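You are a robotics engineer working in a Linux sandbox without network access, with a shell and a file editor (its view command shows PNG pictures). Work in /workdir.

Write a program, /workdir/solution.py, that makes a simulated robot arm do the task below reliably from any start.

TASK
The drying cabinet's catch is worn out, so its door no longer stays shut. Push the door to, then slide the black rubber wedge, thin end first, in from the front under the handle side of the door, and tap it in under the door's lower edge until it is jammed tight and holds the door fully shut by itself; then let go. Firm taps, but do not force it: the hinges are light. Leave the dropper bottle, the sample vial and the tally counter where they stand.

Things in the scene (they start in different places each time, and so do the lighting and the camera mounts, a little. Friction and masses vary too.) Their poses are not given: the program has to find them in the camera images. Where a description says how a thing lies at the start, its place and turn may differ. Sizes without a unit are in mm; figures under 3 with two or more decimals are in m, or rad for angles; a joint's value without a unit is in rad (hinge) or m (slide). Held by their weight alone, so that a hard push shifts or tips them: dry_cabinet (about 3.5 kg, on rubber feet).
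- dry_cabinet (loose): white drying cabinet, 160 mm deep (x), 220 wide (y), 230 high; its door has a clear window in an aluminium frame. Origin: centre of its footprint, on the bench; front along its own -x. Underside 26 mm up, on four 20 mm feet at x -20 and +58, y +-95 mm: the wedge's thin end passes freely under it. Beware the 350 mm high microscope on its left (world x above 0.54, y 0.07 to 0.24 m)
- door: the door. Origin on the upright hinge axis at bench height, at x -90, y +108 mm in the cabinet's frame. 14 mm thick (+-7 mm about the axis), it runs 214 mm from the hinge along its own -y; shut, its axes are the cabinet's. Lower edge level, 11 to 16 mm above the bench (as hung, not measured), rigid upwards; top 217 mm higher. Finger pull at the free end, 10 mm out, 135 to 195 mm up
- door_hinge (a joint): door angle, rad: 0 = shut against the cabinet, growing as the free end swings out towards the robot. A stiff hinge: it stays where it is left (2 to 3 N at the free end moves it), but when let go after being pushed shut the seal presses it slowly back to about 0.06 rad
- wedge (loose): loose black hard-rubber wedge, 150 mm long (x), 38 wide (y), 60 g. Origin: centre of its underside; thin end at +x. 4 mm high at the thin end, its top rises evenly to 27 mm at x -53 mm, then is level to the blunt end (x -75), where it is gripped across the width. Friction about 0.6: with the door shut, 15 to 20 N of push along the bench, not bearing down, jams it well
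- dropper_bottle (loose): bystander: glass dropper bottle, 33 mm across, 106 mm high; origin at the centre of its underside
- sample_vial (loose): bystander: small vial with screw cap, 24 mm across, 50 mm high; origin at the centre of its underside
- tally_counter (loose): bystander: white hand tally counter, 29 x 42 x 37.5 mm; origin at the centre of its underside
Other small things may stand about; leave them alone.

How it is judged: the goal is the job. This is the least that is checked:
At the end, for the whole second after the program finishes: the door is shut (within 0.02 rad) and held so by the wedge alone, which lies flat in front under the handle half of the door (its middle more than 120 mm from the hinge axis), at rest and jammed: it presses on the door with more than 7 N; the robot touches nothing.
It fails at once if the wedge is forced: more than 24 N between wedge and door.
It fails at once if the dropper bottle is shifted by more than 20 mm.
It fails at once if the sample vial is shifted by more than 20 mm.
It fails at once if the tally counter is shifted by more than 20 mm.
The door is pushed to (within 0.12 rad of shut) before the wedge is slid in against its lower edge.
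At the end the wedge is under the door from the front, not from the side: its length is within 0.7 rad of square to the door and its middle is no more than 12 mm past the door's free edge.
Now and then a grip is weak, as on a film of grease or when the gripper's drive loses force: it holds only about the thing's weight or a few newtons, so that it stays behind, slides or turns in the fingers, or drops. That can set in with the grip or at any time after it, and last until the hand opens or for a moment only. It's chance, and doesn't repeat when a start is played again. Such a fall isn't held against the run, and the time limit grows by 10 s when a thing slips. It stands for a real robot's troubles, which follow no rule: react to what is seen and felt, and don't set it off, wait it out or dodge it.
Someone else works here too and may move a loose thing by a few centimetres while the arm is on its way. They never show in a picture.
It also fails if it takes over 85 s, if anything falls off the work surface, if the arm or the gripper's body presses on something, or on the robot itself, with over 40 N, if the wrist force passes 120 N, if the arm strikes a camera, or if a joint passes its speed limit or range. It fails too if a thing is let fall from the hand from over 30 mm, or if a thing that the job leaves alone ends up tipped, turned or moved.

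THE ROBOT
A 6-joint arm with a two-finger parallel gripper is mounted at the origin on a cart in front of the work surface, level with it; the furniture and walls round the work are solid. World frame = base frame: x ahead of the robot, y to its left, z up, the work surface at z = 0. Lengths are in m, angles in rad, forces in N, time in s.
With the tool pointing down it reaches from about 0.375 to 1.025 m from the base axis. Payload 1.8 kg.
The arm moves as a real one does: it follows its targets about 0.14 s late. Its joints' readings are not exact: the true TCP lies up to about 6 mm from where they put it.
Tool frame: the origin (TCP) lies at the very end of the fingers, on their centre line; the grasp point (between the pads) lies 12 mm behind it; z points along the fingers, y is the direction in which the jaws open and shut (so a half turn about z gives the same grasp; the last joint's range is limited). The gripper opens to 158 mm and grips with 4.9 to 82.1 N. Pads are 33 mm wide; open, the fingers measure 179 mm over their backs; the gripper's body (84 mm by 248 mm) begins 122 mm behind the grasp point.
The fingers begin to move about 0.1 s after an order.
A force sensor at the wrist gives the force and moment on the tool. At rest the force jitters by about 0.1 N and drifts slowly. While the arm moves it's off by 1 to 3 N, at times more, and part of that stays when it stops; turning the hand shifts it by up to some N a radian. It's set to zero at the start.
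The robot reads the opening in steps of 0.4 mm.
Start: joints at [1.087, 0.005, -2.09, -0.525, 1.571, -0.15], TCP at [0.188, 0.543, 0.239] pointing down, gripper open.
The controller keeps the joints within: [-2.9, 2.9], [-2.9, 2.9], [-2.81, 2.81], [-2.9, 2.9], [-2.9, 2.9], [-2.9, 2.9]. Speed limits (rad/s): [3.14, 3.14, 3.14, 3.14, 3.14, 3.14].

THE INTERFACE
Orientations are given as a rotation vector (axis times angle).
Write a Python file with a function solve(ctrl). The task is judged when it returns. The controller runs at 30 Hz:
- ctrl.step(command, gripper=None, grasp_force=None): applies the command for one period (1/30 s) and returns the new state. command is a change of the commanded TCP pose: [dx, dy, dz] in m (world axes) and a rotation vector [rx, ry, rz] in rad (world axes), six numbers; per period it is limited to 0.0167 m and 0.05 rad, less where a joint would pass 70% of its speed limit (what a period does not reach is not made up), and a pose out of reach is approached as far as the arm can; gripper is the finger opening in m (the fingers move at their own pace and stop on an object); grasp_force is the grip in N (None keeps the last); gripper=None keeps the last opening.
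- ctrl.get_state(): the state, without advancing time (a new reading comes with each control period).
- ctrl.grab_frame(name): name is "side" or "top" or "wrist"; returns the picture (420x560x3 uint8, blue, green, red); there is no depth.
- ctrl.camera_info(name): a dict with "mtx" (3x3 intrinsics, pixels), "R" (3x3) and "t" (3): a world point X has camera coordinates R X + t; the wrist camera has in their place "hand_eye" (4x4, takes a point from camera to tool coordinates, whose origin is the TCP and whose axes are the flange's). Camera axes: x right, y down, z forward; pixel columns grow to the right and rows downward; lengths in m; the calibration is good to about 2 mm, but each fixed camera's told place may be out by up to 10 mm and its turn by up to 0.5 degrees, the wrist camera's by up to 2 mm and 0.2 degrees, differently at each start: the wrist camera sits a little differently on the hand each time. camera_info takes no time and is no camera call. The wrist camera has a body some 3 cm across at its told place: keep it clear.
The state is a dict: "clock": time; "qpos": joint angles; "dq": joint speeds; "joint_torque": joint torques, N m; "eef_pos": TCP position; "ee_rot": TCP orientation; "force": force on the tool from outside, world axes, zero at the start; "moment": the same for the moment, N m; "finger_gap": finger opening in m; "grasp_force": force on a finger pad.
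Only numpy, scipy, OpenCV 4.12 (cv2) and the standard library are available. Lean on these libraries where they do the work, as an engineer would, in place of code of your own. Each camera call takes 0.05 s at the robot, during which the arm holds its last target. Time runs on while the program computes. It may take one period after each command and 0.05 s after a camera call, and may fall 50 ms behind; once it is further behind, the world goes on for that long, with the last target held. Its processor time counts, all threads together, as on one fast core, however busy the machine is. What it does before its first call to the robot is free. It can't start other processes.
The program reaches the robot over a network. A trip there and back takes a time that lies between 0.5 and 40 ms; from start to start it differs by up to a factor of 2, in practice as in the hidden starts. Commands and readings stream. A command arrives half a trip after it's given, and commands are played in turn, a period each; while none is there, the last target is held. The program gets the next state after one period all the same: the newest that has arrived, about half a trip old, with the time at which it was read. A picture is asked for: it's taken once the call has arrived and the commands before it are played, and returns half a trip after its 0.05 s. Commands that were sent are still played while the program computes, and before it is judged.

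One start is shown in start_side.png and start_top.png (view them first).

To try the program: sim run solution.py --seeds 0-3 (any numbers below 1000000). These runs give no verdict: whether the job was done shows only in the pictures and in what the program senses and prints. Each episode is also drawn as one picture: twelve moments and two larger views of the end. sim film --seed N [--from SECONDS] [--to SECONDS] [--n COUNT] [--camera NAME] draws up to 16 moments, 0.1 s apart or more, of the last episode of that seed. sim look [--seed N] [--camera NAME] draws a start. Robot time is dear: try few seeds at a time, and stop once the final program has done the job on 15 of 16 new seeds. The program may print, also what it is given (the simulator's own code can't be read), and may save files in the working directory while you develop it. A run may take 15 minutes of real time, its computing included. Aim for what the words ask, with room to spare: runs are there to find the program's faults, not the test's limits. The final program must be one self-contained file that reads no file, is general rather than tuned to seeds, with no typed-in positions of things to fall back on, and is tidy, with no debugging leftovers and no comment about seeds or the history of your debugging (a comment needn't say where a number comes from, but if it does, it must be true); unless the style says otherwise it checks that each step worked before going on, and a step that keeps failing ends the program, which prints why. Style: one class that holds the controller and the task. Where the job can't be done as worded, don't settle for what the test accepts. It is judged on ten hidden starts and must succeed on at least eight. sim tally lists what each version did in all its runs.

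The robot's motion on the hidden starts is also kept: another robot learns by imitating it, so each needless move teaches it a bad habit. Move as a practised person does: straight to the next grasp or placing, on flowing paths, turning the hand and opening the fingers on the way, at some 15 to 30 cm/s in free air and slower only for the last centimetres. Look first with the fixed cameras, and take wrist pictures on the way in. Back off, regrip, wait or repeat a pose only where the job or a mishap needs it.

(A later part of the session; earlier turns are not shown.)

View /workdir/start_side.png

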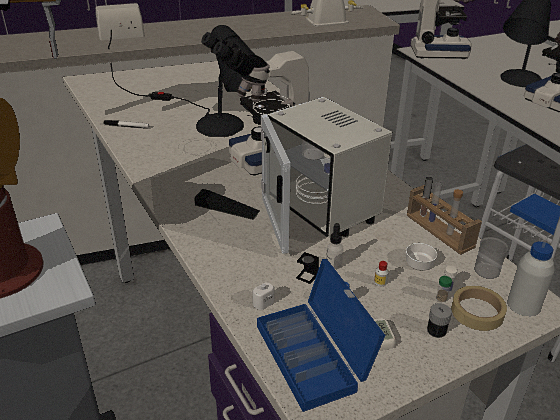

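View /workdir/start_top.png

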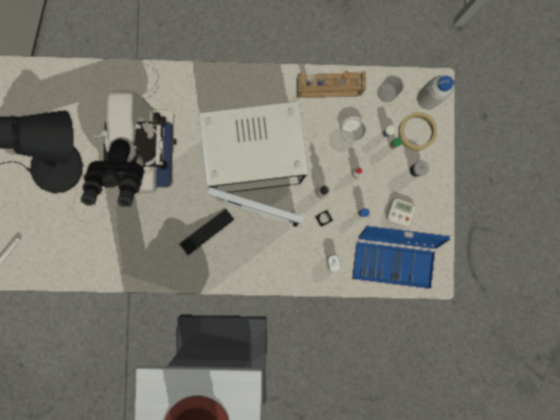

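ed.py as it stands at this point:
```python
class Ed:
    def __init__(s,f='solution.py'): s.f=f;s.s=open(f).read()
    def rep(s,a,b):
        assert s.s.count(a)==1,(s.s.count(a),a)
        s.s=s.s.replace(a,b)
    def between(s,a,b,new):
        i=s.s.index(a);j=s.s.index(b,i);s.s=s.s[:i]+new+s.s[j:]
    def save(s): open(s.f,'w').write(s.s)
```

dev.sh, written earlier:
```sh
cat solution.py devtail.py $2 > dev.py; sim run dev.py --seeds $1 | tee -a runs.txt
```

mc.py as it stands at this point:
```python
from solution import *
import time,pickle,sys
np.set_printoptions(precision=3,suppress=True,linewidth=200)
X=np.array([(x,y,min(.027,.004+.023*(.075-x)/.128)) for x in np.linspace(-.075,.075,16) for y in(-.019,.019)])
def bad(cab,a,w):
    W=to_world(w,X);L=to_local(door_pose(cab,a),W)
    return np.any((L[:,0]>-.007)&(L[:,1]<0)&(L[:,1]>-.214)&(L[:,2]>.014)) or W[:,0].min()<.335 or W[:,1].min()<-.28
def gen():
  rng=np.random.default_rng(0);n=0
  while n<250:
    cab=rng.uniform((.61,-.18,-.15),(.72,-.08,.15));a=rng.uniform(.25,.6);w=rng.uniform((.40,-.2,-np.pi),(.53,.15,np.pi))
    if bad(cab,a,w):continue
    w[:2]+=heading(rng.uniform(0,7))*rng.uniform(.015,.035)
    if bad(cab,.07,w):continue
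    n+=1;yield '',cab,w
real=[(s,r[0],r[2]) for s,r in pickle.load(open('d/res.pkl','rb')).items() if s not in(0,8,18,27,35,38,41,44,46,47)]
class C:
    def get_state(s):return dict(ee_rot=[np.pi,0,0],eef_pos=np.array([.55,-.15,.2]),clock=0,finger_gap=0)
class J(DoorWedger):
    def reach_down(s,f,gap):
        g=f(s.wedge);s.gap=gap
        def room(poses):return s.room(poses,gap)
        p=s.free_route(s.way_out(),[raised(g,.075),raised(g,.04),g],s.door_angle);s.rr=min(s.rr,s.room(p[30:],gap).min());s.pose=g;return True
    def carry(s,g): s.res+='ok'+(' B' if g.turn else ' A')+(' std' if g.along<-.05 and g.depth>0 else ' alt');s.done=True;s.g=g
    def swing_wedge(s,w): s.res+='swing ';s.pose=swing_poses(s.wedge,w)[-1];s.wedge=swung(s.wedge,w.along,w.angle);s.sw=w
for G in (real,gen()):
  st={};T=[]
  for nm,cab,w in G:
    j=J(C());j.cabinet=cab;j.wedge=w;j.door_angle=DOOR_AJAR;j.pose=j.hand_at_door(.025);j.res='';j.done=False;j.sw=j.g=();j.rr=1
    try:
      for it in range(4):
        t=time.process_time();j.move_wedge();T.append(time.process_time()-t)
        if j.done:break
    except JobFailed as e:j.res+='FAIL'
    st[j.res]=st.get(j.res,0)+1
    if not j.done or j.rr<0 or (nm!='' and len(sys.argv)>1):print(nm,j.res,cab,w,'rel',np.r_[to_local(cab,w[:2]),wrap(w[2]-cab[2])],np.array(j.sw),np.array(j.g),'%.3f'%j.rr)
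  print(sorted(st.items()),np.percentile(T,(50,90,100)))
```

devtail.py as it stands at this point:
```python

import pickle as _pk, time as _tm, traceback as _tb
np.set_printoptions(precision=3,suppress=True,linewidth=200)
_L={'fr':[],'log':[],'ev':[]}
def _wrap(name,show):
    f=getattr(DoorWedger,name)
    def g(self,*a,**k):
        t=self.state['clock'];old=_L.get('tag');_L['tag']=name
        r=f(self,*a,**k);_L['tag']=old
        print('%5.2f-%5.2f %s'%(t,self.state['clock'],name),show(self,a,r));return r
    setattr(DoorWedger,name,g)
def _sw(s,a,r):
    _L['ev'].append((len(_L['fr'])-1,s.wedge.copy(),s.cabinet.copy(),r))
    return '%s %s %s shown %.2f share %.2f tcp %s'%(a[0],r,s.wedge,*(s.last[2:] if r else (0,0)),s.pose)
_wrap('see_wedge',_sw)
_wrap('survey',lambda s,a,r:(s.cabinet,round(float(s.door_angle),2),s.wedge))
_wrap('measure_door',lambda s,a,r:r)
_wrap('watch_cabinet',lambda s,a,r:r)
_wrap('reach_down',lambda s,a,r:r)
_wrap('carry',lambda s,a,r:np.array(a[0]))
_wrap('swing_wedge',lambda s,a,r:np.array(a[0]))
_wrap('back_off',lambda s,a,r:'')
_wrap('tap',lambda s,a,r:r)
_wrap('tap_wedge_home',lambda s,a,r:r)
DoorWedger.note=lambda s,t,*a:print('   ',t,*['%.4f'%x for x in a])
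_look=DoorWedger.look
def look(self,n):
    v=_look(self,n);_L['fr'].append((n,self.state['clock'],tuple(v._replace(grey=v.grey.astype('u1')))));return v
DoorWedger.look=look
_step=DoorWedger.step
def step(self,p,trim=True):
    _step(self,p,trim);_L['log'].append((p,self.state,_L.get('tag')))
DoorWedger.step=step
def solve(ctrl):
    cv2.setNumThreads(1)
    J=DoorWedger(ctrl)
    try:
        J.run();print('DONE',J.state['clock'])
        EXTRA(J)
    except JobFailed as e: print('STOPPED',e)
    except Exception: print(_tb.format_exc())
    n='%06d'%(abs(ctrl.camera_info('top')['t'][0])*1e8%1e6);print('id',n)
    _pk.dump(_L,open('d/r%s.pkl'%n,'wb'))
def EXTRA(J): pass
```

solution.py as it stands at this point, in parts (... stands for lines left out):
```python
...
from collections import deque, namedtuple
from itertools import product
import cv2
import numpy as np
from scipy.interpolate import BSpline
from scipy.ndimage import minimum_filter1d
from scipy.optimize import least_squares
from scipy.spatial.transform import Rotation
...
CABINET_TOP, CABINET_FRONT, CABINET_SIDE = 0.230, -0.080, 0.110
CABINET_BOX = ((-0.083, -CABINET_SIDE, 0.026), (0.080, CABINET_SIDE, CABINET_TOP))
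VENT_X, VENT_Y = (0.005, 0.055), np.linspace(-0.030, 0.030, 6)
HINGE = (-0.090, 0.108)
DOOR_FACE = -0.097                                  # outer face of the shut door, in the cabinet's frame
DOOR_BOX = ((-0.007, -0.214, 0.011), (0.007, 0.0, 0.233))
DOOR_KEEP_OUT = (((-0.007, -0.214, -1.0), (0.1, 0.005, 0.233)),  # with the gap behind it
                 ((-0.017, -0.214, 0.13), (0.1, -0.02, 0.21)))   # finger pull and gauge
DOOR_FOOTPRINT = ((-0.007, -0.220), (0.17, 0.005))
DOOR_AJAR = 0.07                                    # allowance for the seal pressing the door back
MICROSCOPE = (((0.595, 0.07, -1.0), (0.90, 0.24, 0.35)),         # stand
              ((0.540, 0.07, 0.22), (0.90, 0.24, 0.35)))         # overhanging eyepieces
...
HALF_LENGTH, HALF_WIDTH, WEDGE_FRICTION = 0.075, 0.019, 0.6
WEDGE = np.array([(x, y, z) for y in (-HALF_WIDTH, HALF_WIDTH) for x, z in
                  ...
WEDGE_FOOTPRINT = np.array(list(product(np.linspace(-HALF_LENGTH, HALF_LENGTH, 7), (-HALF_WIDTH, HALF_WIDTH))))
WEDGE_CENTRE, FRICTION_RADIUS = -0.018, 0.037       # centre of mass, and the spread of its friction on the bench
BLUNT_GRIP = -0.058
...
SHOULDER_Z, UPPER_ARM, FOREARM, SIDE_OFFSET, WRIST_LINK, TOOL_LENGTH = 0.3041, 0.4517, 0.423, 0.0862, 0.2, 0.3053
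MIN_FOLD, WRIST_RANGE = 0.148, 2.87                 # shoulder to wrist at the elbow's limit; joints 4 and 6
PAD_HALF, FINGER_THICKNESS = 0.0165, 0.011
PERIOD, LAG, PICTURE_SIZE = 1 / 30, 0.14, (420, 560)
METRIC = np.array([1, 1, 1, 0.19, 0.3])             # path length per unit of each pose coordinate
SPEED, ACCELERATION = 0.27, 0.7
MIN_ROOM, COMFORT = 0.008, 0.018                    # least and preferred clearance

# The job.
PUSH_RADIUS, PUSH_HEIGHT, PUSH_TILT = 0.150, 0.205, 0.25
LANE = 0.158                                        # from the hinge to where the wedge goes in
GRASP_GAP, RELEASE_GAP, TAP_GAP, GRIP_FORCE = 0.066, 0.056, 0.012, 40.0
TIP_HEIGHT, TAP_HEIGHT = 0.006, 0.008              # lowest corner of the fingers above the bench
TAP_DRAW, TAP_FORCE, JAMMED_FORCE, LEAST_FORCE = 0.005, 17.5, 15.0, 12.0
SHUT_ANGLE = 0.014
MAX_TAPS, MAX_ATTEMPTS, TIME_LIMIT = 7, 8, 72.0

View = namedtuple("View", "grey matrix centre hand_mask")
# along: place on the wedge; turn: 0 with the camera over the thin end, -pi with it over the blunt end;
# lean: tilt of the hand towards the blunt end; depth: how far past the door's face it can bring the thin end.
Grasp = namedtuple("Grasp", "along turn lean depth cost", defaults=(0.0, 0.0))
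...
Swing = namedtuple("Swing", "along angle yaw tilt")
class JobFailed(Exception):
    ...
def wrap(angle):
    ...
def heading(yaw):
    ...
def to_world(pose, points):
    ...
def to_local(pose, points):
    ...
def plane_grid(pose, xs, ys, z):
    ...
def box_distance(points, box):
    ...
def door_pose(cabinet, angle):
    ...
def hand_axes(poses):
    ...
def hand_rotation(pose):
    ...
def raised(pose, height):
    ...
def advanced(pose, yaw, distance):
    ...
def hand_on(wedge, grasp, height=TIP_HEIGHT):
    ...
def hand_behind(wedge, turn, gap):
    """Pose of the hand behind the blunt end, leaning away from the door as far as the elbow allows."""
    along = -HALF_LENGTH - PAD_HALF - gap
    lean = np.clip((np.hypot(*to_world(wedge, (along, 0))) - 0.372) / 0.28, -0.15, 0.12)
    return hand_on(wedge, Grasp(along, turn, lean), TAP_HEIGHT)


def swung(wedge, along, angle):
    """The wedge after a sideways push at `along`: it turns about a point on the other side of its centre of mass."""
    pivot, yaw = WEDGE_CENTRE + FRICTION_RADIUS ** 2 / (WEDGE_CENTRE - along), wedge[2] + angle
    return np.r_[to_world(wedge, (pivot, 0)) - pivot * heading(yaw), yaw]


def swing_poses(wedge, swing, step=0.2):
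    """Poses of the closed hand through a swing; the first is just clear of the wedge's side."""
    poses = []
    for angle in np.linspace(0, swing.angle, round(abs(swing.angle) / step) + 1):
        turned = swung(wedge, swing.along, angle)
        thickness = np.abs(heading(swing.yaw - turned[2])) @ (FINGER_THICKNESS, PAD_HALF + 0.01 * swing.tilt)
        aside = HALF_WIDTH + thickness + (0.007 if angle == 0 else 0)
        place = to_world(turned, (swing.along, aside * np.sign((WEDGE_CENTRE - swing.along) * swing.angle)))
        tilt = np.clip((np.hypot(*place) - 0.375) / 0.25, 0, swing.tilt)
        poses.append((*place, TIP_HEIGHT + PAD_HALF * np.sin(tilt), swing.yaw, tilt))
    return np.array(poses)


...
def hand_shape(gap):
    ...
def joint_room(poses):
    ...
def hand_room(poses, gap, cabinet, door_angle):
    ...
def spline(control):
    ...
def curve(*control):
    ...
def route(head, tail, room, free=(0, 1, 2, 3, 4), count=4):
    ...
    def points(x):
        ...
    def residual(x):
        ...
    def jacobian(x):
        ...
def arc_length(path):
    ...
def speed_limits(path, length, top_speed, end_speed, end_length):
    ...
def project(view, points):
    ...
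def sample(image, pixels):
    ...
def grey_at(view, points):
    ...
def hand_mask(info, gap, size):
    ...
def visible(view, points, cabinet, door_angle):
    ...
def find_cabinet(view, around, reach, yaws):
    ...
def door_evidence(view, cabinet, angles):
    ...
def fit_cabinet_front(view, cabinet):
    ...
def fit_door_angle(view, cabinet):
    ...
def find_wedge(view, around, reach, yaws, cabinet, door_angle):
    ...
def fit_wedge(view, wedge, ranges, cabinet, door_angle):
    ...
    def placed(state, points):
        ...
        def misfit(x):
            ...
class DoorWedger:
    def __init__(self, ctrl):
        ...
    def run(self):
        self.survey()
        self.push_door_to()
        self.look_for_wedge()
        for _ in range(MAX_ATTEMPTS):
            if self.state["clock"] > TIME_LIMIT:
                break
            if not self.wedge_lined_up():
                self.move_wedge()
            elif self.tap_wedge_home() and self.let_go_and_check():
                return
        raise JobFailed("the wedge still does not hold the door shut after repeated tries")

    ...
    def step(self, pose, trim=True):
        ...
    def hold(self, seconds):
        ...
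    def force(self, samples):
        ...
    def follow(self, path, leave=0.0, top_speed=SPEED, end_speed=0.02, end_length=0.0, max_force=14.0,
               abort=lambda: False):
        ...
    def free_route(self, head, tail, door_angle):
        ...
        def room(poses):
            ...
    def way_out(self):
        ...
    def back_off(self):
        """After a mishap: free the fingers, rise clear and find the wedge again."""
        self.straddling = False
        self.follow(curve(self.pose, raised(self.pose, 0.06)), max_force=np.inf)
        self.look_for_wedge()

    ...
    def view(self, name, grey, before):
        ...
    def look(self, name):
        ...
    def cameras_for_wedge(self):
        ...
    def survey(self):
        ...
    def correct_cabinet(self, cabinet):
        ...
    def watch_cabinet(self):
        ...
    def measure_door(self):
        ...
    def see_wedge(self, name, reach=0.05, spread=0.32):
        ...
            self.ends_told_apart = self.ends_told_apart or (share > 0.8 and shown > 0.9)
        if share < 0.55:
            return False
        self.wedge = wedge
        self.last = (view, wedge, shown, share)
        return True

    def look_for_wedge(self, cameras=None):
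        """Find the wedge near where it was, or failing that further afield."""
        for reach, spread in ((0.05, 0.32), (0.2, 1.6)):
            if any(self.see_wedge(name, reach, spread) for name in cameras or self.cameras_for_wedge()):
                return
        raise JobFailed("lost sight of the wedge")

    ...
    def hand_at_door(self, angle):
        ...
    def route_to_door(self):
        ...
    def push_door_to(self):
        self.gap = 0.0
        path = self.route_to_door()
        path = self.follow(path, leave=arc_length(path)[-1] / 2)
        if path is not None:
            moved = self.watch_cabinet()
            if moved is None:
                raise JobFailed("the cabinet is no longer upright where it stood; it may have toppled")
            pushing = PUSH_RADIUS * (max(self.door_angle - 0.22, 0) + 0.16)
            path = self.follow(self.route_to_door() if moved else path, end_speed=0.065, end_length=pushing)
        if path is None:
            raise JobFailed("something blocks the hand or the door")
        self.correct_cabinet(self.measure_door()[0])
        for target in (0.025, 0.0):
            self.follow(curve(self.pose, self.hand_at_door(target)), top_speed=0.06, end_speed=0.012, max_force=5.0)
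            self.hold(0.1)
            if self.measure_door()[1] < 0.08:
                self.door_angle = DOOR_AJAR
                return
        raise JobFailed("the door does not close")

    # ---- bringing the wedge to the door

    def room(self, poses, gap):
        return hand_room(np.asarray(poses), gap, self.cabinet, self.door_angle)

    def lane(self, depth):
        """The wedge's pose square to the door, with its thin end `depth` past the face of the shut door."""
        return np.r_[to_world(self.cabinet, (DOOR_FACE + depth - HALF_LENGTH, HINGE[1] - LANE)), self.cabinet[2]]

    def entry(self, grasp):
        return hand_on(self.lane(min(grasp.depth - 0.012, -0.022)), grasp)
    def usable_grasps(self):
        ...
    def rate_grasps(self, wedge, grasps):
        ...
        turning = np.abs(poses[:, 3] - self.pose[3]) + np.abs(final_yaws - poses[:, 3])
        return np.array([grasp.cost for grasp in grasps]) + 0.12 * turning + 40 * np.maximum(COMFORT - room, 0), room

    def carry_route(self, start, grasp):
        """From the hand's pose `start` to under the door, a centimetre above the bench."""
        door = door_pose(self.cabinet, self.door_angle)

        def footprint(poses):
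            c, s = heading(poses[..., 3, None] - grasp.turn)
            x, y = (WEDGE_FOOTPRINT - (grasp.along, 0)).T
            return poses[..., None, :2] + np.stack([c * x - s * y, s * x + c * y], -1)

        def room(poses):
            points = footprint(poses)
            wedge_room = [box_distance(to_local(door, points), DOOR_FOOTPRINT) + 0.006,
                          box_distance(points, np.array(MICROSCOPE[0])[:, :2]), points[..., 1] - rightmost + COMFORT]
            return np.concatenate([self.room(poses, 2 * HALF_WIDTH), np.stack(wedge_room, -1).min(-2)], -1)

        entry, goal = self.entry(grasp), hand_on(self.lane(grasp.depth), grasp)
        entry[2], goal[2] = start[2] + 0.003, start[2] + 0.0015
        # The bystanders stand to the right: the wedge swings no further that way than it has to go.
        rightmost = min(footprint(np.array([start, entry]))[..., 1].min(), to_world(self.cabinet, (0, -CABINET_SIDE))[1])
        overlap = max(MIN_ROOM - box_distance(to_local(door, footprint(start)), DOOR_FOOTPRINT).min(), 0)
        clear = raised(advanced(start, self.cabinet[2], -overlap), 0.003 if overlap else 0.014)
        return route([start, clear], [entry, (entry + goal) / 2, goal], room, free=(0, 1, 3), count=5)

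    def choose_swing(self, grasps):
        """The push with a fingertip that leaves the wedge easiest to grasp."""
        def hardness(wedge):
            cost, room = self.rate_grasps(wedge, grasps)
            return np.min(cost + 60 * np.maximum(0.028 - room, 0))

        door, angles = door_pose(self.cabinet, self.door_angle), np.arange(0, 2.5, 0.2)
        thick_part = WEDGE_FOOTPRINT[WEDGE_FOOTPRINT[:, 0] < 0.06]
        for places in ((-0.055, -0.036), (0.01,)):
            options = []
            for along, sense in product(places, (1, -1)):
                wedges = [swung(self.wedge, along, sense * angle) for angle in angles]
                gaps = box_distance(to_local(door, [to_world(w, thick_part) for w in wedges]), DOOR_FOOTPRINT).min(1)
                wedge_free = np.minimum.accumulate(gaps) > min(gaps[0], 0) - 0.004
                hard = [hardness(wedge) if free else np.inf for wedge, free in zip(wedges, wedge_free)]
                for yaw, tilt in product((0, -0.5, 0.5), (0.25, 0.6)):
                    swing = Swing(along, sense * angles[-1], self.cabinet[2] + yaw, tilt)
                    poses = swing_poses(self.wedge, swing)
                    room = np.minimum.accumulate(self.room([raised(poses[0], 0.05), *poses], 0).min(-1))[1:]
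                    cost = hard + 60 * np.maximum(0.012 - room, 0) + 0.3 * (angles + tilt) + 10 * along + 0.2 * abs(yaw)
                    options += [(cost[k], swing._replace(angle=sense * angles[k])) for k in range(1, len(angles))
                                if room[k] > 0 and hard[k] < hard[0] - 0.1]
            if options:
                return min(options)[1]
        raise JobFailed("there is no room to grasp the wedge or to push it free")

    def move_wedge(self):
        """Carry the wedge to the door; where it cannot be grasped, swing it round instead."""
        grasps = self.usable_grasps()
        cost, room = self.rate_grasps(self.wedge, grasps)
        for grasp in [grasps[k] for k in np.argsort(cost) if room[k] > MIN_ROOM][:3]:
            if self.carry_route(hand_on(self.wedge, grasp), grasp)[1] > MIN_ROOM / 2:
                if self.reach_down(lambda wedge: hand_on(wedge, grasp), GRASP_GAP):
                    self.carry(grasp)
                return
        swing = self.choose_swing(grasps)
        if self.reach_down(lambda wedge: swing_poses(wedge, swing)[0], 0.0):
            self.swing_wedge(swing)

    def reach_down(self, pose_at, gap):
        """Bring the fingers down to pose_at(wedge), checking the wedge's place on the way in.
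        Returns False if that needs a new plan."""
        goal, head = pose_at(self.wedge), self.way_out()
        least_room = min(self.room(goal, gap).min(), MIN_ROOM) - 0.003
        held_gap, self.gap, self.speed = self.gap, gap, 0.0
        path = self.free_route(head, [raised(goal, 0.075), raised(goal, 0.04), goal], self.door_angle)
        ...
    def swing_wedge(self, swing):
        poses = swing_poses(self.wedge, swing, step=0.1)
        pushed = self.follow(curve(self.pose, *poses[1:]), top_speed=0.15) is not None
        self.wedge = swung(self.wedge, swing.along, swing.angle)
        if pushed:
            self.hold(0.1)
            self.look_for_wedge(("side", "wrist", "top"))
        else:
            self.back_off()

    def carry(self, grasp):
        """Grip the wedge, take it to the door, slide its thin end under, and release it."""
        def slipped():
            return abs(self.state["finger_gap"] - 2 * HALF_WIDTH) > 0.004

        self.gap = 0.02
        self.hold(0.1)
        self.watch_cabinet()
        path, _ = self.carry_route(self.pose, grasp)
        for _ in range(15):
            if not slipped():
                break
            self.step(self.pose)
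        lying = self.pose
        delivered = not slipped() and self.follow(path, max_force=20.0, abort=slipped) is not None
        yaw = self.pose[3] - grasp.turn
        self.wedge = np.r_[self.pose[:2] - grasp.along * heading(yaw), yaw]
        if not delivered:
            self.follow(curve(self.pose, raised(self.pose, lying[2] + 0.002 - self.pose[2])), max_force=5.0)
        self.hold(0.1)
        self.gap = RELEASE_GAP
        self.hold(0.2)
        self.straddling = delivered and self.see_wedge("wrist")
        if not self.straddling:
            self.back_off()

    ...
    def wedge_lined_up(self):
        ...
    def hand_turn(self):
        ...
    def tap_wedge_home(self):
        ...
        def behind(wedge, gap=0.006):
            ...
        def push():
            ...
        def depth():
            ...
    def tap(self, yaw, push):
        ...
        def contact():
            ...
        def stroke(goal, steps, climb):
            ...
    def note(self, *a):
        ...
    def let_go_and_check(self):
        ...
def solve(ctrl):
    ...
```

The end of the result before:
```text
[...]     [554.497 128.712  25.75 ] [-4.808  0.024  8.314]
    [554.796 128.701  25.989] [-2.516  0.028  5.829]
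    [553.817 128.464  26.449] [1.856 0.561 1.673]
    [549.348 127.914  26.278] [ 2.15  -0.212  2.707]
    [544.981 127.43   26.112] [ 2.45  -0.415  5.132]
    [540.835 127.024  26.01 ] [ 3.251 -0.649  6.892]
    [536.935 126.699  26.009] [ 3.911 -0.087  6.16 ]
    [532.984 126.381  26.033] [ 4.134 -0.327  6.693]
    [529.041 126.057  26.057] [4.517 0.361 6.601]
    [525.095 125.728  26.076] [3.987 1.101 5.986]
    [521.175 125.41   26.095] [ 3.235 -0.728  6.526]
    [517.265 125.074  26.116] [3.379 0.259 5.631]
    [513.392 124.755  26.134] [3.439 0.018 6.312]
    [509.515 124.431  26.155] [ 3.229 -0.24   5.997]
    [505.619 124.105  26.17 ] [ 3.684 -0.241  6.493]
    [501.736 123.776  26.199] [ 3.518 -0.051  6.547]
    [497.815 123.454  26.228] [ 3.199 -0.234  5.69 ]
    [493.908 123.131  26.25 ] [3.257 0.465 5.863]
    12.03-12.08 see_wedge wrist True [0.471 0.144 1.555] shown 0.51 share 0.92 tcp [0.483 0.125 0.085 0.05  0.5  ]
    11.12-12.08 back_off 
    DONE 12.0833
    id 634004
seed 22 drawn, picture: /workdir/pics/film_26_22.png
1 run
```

```bash
cd /workdir; python3 - <<'E'
from ed import *
e=Ed()
e.between("    def choose_swing(","    def reach_down",'''    def choose_swing(self, grasps):
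        """The best push with the fingertips that leaves room for a grasp, or None."""
        def grasp_cost(wedge):
            cost, room = self.rate_grasps(wedge, grasps)
            return np.min(np.where(room > 1.5 * MIN_ROOM, cost + 60 * np.maximum(0.028 - room, 0), np.inf))

        angles, options = np.arange(0, 1.9, 0.2), []
        rightmost = self.right_limit(to_world(self.wedge, WEDGE_FOOTPRINT))
        for along, sense in product((-0.055, -0.036), (1, -1)):
            wedges = [swung(self.wedge, along, sense * angle) for angle in angles]
            gaps = self.wedge_room(np.array([to_world(wedge, WEDGE_FOOTPRINT) for wedge in wedges]), rightmost)
            clear = np.all(np.minimum.accumulate(gaps) > np.minimum(gaps[0] - 0.004, (-0.015, 0.003, 0)), 1)
            after = [grasp_cost(wedge) if free else np.inf for wedge, free in zip(wedges, clear)]
            for yaw, tilt in product((0, -0.5, 0.5), (0.25, 0.6)):
                swing = Swing(along, sense * angles[-1], self.cabinet[2] + yaw, tilt)
                poses = swing_poses(self.wedge, swing)
                room = np.minimum.accumulate(self.room([raised(poses[0], 0.05), *poses], 0).min(-1))[1:]
                cost = after + 60 * np.maximum(0.012 - room, 0) + 0.3 * (angles + tilt) + 10 * along + 0.2 * abs(yaw)
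                options += [(cost[k], swing._replace(angle=sense * angles[k])) for k in range(2, len(angles))
                            if room[k] > MIN_ROOM / 2 and np.isfinite(cost[k])]
        return min(options)[1] if options else None

    def move_wedge(self):
        """Carry the wedge to the door; where it cannot be grasped, swing or drag it into the open instead."""
        grasps = self.usable_grasps()
        cost, room = self.rate_grasps(self.wedge, grasps)
        for grasp in [grasps[k] for k in np.argsort(cost) if room[k] > MIN_ROOM][:3]:
            if self.carry_route(hand_on(self.wedge, grasp), grasp)[1] > MIN_ROOM / 2:
                if self.reach_down(lambda wedge: hand_on(wedge, grasp), GRASP_GAP):
                    self.carry(grasp)
                return
        swing = self.choose_swing(grasps)
        if swing:
            if self.reach_down(lambda wedge: swing_poses(wedge, swing)[0], 0.0):
                self.swing_wedge(swing)
        elif self.room(self.hand_on_top(self.wedge), 0).min() < 0:
            raise JobFailed("there is no room to grasp the wedge or to pull it free")
        elif self.reach_down(self.hand_on_top, 0.0):
            self.drag_wedge()

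''')
e.between("        door = door_pose(self.cabinet, self.door_angle)\n\n        def footprint","        def footprint","")
e.between("            points = footprint(poses)\n","        entry, goal =","""            return np.concatenate([self.room(poses, 2 * HALF_WIDTH),
                                   self.wedge_room(footprint(poses), rightmost) + (0.006, 0, 0)], -1)

""")
e.between("        # The bystanders stand to the right: the wedge swings","        clear = raised(adv","""        rightmost = self.right_limit(footprint(np.array([start, entry])))
        overlap = max(MIN_ROOM - self.wedge_room(footprint(start), rightmost)[0], 0)
""")
e.rep("    def lane(self",'''    def wedge_room(self, footprints, rightmost):
        """For each footprint of the wedge, its clearances to the door, the microscope and the bystanders' side."""
        return np.stack([box_distance(to_local(door_pose(self.cabinet, self.door_angle), footprints), DOOR_FOOTPRINT),
                         box_distance(footprints, np.array(MICROSCOPE[0])[:, :2]),
                         footprints[..., 1] - rightmost], -1).min(-2)

    def right_limit(self, footprints):
        """The bystanders stand right of the cabinet: the wedge goes no further that way than it lies or has to go."""
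        return min(footprints[..., 1].min(), to_world(self.cabinet, (0, -CABINET_SIDE))[1]) - COMFORT

    def lane(self''')
e.rep("    def carry(self",'''    def hand_on_top(self, wedge):
        """The closed fingers' rear edge just above the wedge: low on its slope and beyond its centre line,
        so that a pull does not roll it over."""
        edge = to_world(wedge, (DRAG_PLACE, 0)) + 0.006 * heading(self.cabinet[2])
        tilt = reachable_tilt(edge, 0.55)
        return np.r_[edge + PAD_HALF * np.cos(tilt) * heading(self.cabinet[2]),
                     DRAG_HEIGHT + 0.008 + PAD_HALF * np.sin(tilt), self.cabinet[2], tilt]

    def drag_wedge(self):
        """Press on the wedge with the fingertips and pull it away from the cabinet."""
        self.hold(0.15)
        rest_force = self.force(3)
        while (self.force(1) - rest_force)[2] < 2 and self.pose[2] > DRAG_HEIGHT - 0.012:
            self.step(raised(self.pose, -0.0005), trim=False)
        for _ in range(round(DRAG_LENGTH / DRAG_SPEED / PERIOD)):
            if np.hypot(*self.pose[:2]) < 0.39:
                break
            pose = advanced(self.pose, self.cabinet[2], -DRAG_SPEED * PERIOD)
            pose[4] = min(pose[4], reachable_tilt(pose[:2], 0.55))
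            pose[2] += PAD_HALF * (np.sin(pose[4]) - np.sin(self.pose[4]))
            pose[2] += np.clip(4e-5 * ((self.force(1) - rest_force)[2] - DRAG_FORCE), -0.0004, 0.0004)
            self.wedge[:2] += pose[:2] - self.pose[:2]
            self.step(pose, trim=False)
        self.hold(0.1)
        self.look_for_wedge(spread=0.64)

    def carry(self''')
e.rep("""    def look_for_wedge(self, cameras=None):""","""    def look_for_wedge(self, spread=0.32):""")
e.rep("""        for reach, spread in ((0.05, 0.32), (0.2, 1.6)):
            if any(self.see_wedge(name, reach, spread) for name in cameras or self.cameras_for_wedge()):""","""        for search in ((0.05, spread), (0.2, 1.6)):
            if any(self.see_wedge(name, *search) for name in self.cameras_for_wedge()):""")
e.rep("""self.look_for_wedge(("side", "wrist", "top"))""","self.look_for_wedge()")
e.rep("np.clip((np.hypot(*place) - 0.375) / 0.25, 0, swing.tilt)","reachable_tilt(place, swing.tilt)")
e.rep("def swung(",'''def reachable_tilt(place, most):
    """As much forward tilt, up to `most`, as the elbow allows with the fingertips on the bench at `place`."""
    return np.clip((np.hypot(*place) - 0.375) / 0.26, 0, most)


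def swung(''')
e.rep("SHUT_ANGLE =","DRAG_PLACE, DRAG_HEIGHT = -0.028, 0.0225            # where on the wedge's slope the fingertips press\nDRAG_LENGTH, DRAG_SPEED, DRAG_FORCE = 0.075, 0.06, 6.0\nSHUT_ANGLE =")
e.rep("end_speed=0.065","end_speed=0.075")
e.save()
e=Ed('mc.py')
e.rep("    def swing_wedge","""    def drag_wedge(s):
        s.res+='drag '
        for k in range(37):
            if np.hypot(*s.pose[:2])<.39:break
            s.pose=advanced(s.pose,s.cabinet[2],-.002);s.wedge=s.wedge-np.r_[.002*heading(s.cabinet[2]),0]
        s.pose[4]=reachable_tilt(s.pose[:2],.55)
    def swing_wedge""")
e.save()
e=Ed('devtail.py');e.rep("_wrap('back_off'","_wrap('drag_wedge',lambda s,a,r:'')\n_wrap('back_off'");e.save()
E
python3 mc.py; sh dev.sh 16,22,12,5 | cut -c1-170
```

```text
seed 16: ran (20.33 s, 0.12 s of it while the program computed)
  peaks (forces smoothed over 0.04 s; joint_speed as a share of its limit): {'wrist_N': 23.57, 'joint_speed': 0.48}; upsets: ['wedge was moved 20 mm at 2.0 s']
  printed:
     0.00- 0.10 survey (array([ 0.623, -0.129, -0.046]), 0.46, array([0.442, 0.082, 0.   ]))
     1.80- 1.85 watch_cabinet False
     4.12- 4.17 measure_door (array([ 0.621, -0.12 , -0.051]), np.float64(0.2189999999999998))
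     5.01- 5.06 measure_door (array([ 0.621, -0.135, -0.05 ]), np.float64(0.04799999999999994))
     5.06- 5.11 see_wedge wrist True [0.476 0.089 0.106] shown 0.62 share 0.57 tcp [ 0.502 -0.155  0.205 -0.051  0.25 ]
     6.44- 6.49 see_wedge wrist True [0.456 0.091 3.055] shown 0.92 share 0.99 tcp [0.398 0.041 0.118 0.046 0.129]
     5.11- 6.49 reach_down False
     7.14- 7.19 see_wedge wrist True [0.46  0.089 3.05 ] shown 0.80 share 1.00 tcp [ 0.481  0.074  0.113 -0.049  0.359]
     7.62- 7.67 see_wedge side True [0.461 0.088 3.066] shown 1.00 share 0.94 tcp [ 0.517  0.084  0.057 -0.091  0.449]
     6.49- 8.38 reach_down True
     8.47- 8.53 watch_cabinet False
    12.27-12.32 see_wedge wrist True [ 0.389 -0.162 -0.062] shown 0.40 share 0.97 tcp [ 0.329 -0.155  0.015 -3.193  0.45 ]
     8.38-12.32 carry [-0.058 -3.142 -0.45  -0.06   0.558]
        tap 0.0100 0.0000 7.5708 -1.0334 7.5708 7.9400 -1.5420 0.0064
        tap 0.0130 -0.0003 11.7671 -0.7019 11.6593 12.7197 -1.7202 0.0062
        tap 0.0159 -0.0006 17.5076 -1.4732 17.5076 18.8657 -1.9251 0.0036
    15.02-17.02 tap True
    12.32-17.02 tap_wedge_home True
    18.98-19.03 measure_door (array([ 0.626, -0.123, -0.04 ]), np.float64(0.003999999999999979))
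        door 0.0040
    DONE 19.0333
    id 128980
seed 22: ran (26.94 s, 0.3 s of it while the program computed)
  peaks (forces smoothed over 0.04 s; joint_speed as a share of its limit): {'wrist_N': 21.23, 'joint_speed': 0.43}
  printed:
     0.00- 0.10 survey (array([ 0.703, -0.112,  0.048]), 0.39, array([0.533, 0.149, 2.042]))
     1.88- 1.94 watch_cabinet False
     4.14- 4.19 measure_door (array([ 0.701, -0.107,  0.048]), np.float64(0.22699999999999979))
     5.03- 5.08 measure_door (array([ 0.701, -0.106,  0.052]), np.float64(0.03199999999999995))
     5.08- 5.12 see_wedge wrist True [0.529 0.149 1.936] shown 0.81 share 0.99 tcp [ 0.586 -0.154  0.205  0.048  0.25 ]
     6.58- 6.62 see_wedge wrist True [0.527 0.152 1.937] shown 0.49 share 0.99 tcp [0.548 0.079 0.141 0.046 0.576]
     7.03- 7.08 see_wedge side True [0.531 0.155 1.929] shown 1.00 share 0.98 tcp [0.557 0.126 0.081 0.047 0.551]
     5.12- 7.74 reach_down True
    10.11-10.17 see_wedge side True [0.473 0.152 1.546] shown 1.00 share 0.79 tcp [0.485 0.126 0.025 0.048 0.484]
     7.74-10.17 drag_wedge 
    10.84-10.89 see_wedge wrist True [0.468 0.145 1.503] shown 0.42 share 0.99 tcp [0.494 0.119 0.108 0.048 0.512]
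    11.46-11.51 see_wedge side True [0.468 0.153 1.505] shown 1.00 share 0.99 tcp [0.514 0.088 0.059 0.048 0.564]
    10.17-12.24 reach_down True
    13.57-13.62 see_wedge wrist True [0.433 0.143 0.779] shown 0.63 share 0.99 tcp [0.44  0.092 0.011 0.048 0.287]
    12.24-13.62 swing_wedge [-0.055 -0.8    0.048  0.6  ]
    14.58-14.63 see_wedge wrist True [0.428 0.143 0.777] shown 0.96 share 0.99 tcp [0.407 0.099 0.102 0.537 0.162]
    15.10-15.15 see_wedge wrist True [0.43  0.143 0.763] shown 1.00 share 0.98 tcp [0.387 0.103 0.049 0.775 0.1  ]
    13.62-15.82 reach_down True
    15.92-15.97 watch_cabinet False
    18.57-18.62 see_wedge wrist True [ 0.556 -0.165  0.03 ] shown 0.70 share 0.99 tcp [ 0.496 -0.167  0.009  0.048  0.1  ]
    15.82-18.62 carry [-0.058  0.     0.1    0.022 -0.32 ]
        tap 0.0100 0.0000 9.8135 -4.8334 9.8135 10.0894 -5.7352 0.0017
        tap 0.0130 -0.0003 14.5610 3.6052 12.1934 16.5634 -4.5275 0.0042
        tap 0.0157 -0.0003 19.1280 10.3766 12.9020 21.7191 -6.5939 0.0053
        tap 0.0180 0.0003 14.0763 -1.8017 13.0515 17.5783 -6.7569 0.0060
    21.32-23.93 tap True
    18.62-23.93 tap_wedge_home True
    25.59-25.64 measure_door (array([ 0.713, -0.107,  0.091]), np.float64(-0.006000000000000012))
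        door -0.0060
    DONE 25.6417
    id 634004
seed 12: ran (20.44 s, 0.09 s of it while the program computed)
  peaks (forces smoothed over 0.04 s; joint_speed as a share of its limit): {'wrist_N': 19.73, 'joint_speed': 0.5}
  printed:
     0.00- 0.10 survey (array([ 0.653, -0.149, -0.103]), 0.34, array([ 0.43 , -0.13 ,  2.513]))
     1.83- 1.88 watch_cabinet False
     4.02- 4.08 measure_door (array([ 0.658, -0.149, -0.103]), np.float64(0.26999999999999974))
     5.04- 5.09 measure_door (array([ 0.658, -0.148, -0.096]), np.float64(0.033999999999999954))
     5.09- 5.14 see_wedge side True [ 0.435 -0.135  2.493] shown 1.00 share 0.91 tcp [ 0.537 -0.178  0.205 -0.103  0.25 ]
     6.27- 6.32 see_wedge side True [ 0.435 -0.135  2.496] shown 1.00 share 0.90 tcp [ 0.504 -0.14   0.135 -0.102  0.251]
     6.75- 6.80 see_wedge side True [ 0.435 -0.135  2.493] shown 1.00 share 0.91 tcp [ 0.507 -0.132  0.053 -0.103  0.25 ]
     5.14- 7.47 reach_down True
     8.93- 8.98 see_wedge wrist True [ 0.382 -0.167  1.014] shown 0.46 share 0.92 tcp [ 0.406 -0.207  0.01  -0.103  0.25 ]
     7.47- 8.98 swing_wedge [-0.055 -1.6   -0.103  0.25 ]
    10.12-10.17 see_wedge wrist True [ 0.384 -0.16   1.038] shown 1.00 share 0.99 tcp [ 0.364 -0.214  0.1    0.762  0.134]
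    10.60-10.65 see_wedge wrist True [ 0.385 -0.161  1.022] shown 1.00 share 0.99 tcp [ 0.354 -0.211  0.049  1.032  0.1  ]
     8.98-11.32 reach_down True
    11.42-11.47 watch_cabinet False
    13.81-13.86 see_wedge wrist True [ 0.503 -0.182 -0.115] shown 0.71 share 0.99 tcp [ 0.446 -0.177  0.009 -0.103  0.1  ]
    11.32-13.86 carry [-0.058  0.     0.1    0.022 -0.32 ]
        tap 0.0100 0.0000 7.5574 -1.4857 7.5574 10.6392 -1.9499 0.0048
        tap 0.0130 -0.0003 15.8875 1.2072 15.1632 17.6489 -0.4023 0.0024
    15.99-17.39 tap True
    13.86-17.39 tap_wedge_home True
    19.09-19.14 measure_door (array([ 0.657, -0.149, -0.103]), np.float64(-1.734723475976807e-17))
        door -0.0000
    DONE 19.1417
    id 569575
seed 5: ran (16.83 s, 0.13 s of it while the program computed)
  peaks (forces smoothed over 0.04 s; joint_speed as a share of its limit): {'wrist_N': 25.75, 'joint_speed': 0.53}
  printed:
     0.00- 0.10 survey (array([ 0.691, -0.116, -0.071]), 0.27, array([ 0.441, -0.136,  1.728]))
     1.88- 1.93 watch_cabinet False
     3.93- 3.98 measure_door (array([ 0.691, -0.117, -0.071]), np.float64(0.2299999999999998))
     4.85- 4.90 measure_door (array([ 0.691, -0.116, -0.065]), np.float64(0.02799999999999996))
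     4.90- 4.95 see_wedge side True [ 0.435 -0.142 -1.348] shown 1.00 share 0.94 tcp [ 0.571 -0.15   0.205 -0.071  0.25 ]
     6.31- 6.36 see_wedge wrist True [ 0.435 -0.14  -1.37 ] shown 1.00 share 0.98 tcp [ 0.42  -0.094  0.118 -1.135  0.129]
     6.76- 6.81 see_wedge wrist True [ 0.435 -0.141 -1.357] shown 1.00 share 0.98 tcp [ 0.423 -0.083  0.048 -1.365  0.1  ]
     4.95- 7.47 reach_down True
     7.58- 7.63 watch_cabinet False
    10.07-10.12 see_wedge wrist True [ 0.541 -0.153 -0.061] shown 0.69 share 0.99 tcp [ 0.48  -0.152  0.009 -0.071  0.1  ]
     7.47-10.12 carry [-0.058  0.     0.1    0.022 -0.32 ]
        tap 0.0100 0.0000 13.5986 5.0054 10.5954 15.7463 -2.7996 0.0034
        tap 0.0130 0.0001 20.7792 7.5143 16.2706 22.2847 0.3876 0.0019
    12.38-13.78 tap True
    10.12-13.78 tap_wedge_home True
    15.48-15.53 measure_door (array([ 0.689, -0.117, -0.069]), np.float64(-1.734723475976807e-17))
        door -0.0000
    DONE 15.5333
    id 063536
seed 5 drawn, picture: /workdir/pics/film_30_5.png
seed 12 drawn, picture: /workdir/pics/film_30_12.png
seed 16 drawn, picture: /workdir/pics/film_30_16.png
seed 22 drawn, picture: /workdir/pics/film_30_22.png
4 run
Traceback (most recent call last):
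  File "/workdir/mc.py", line 35, in <module>
    j=J(C());j.cabinet=cab;j.wedge=w;j.door_angle=DOOR_AJAR;j.pose=j.hand_at_door(.025);j.res='';j.done=False;j.sw=j.g=();j.rr=1
  File "/workdir/solution.py", line 463, in __init__
    self.forces = deque([self.state["force"]], maxlen=15)
                         ~~~~~~~~~~^^^^^^^^^
KeyError: 'force'
```

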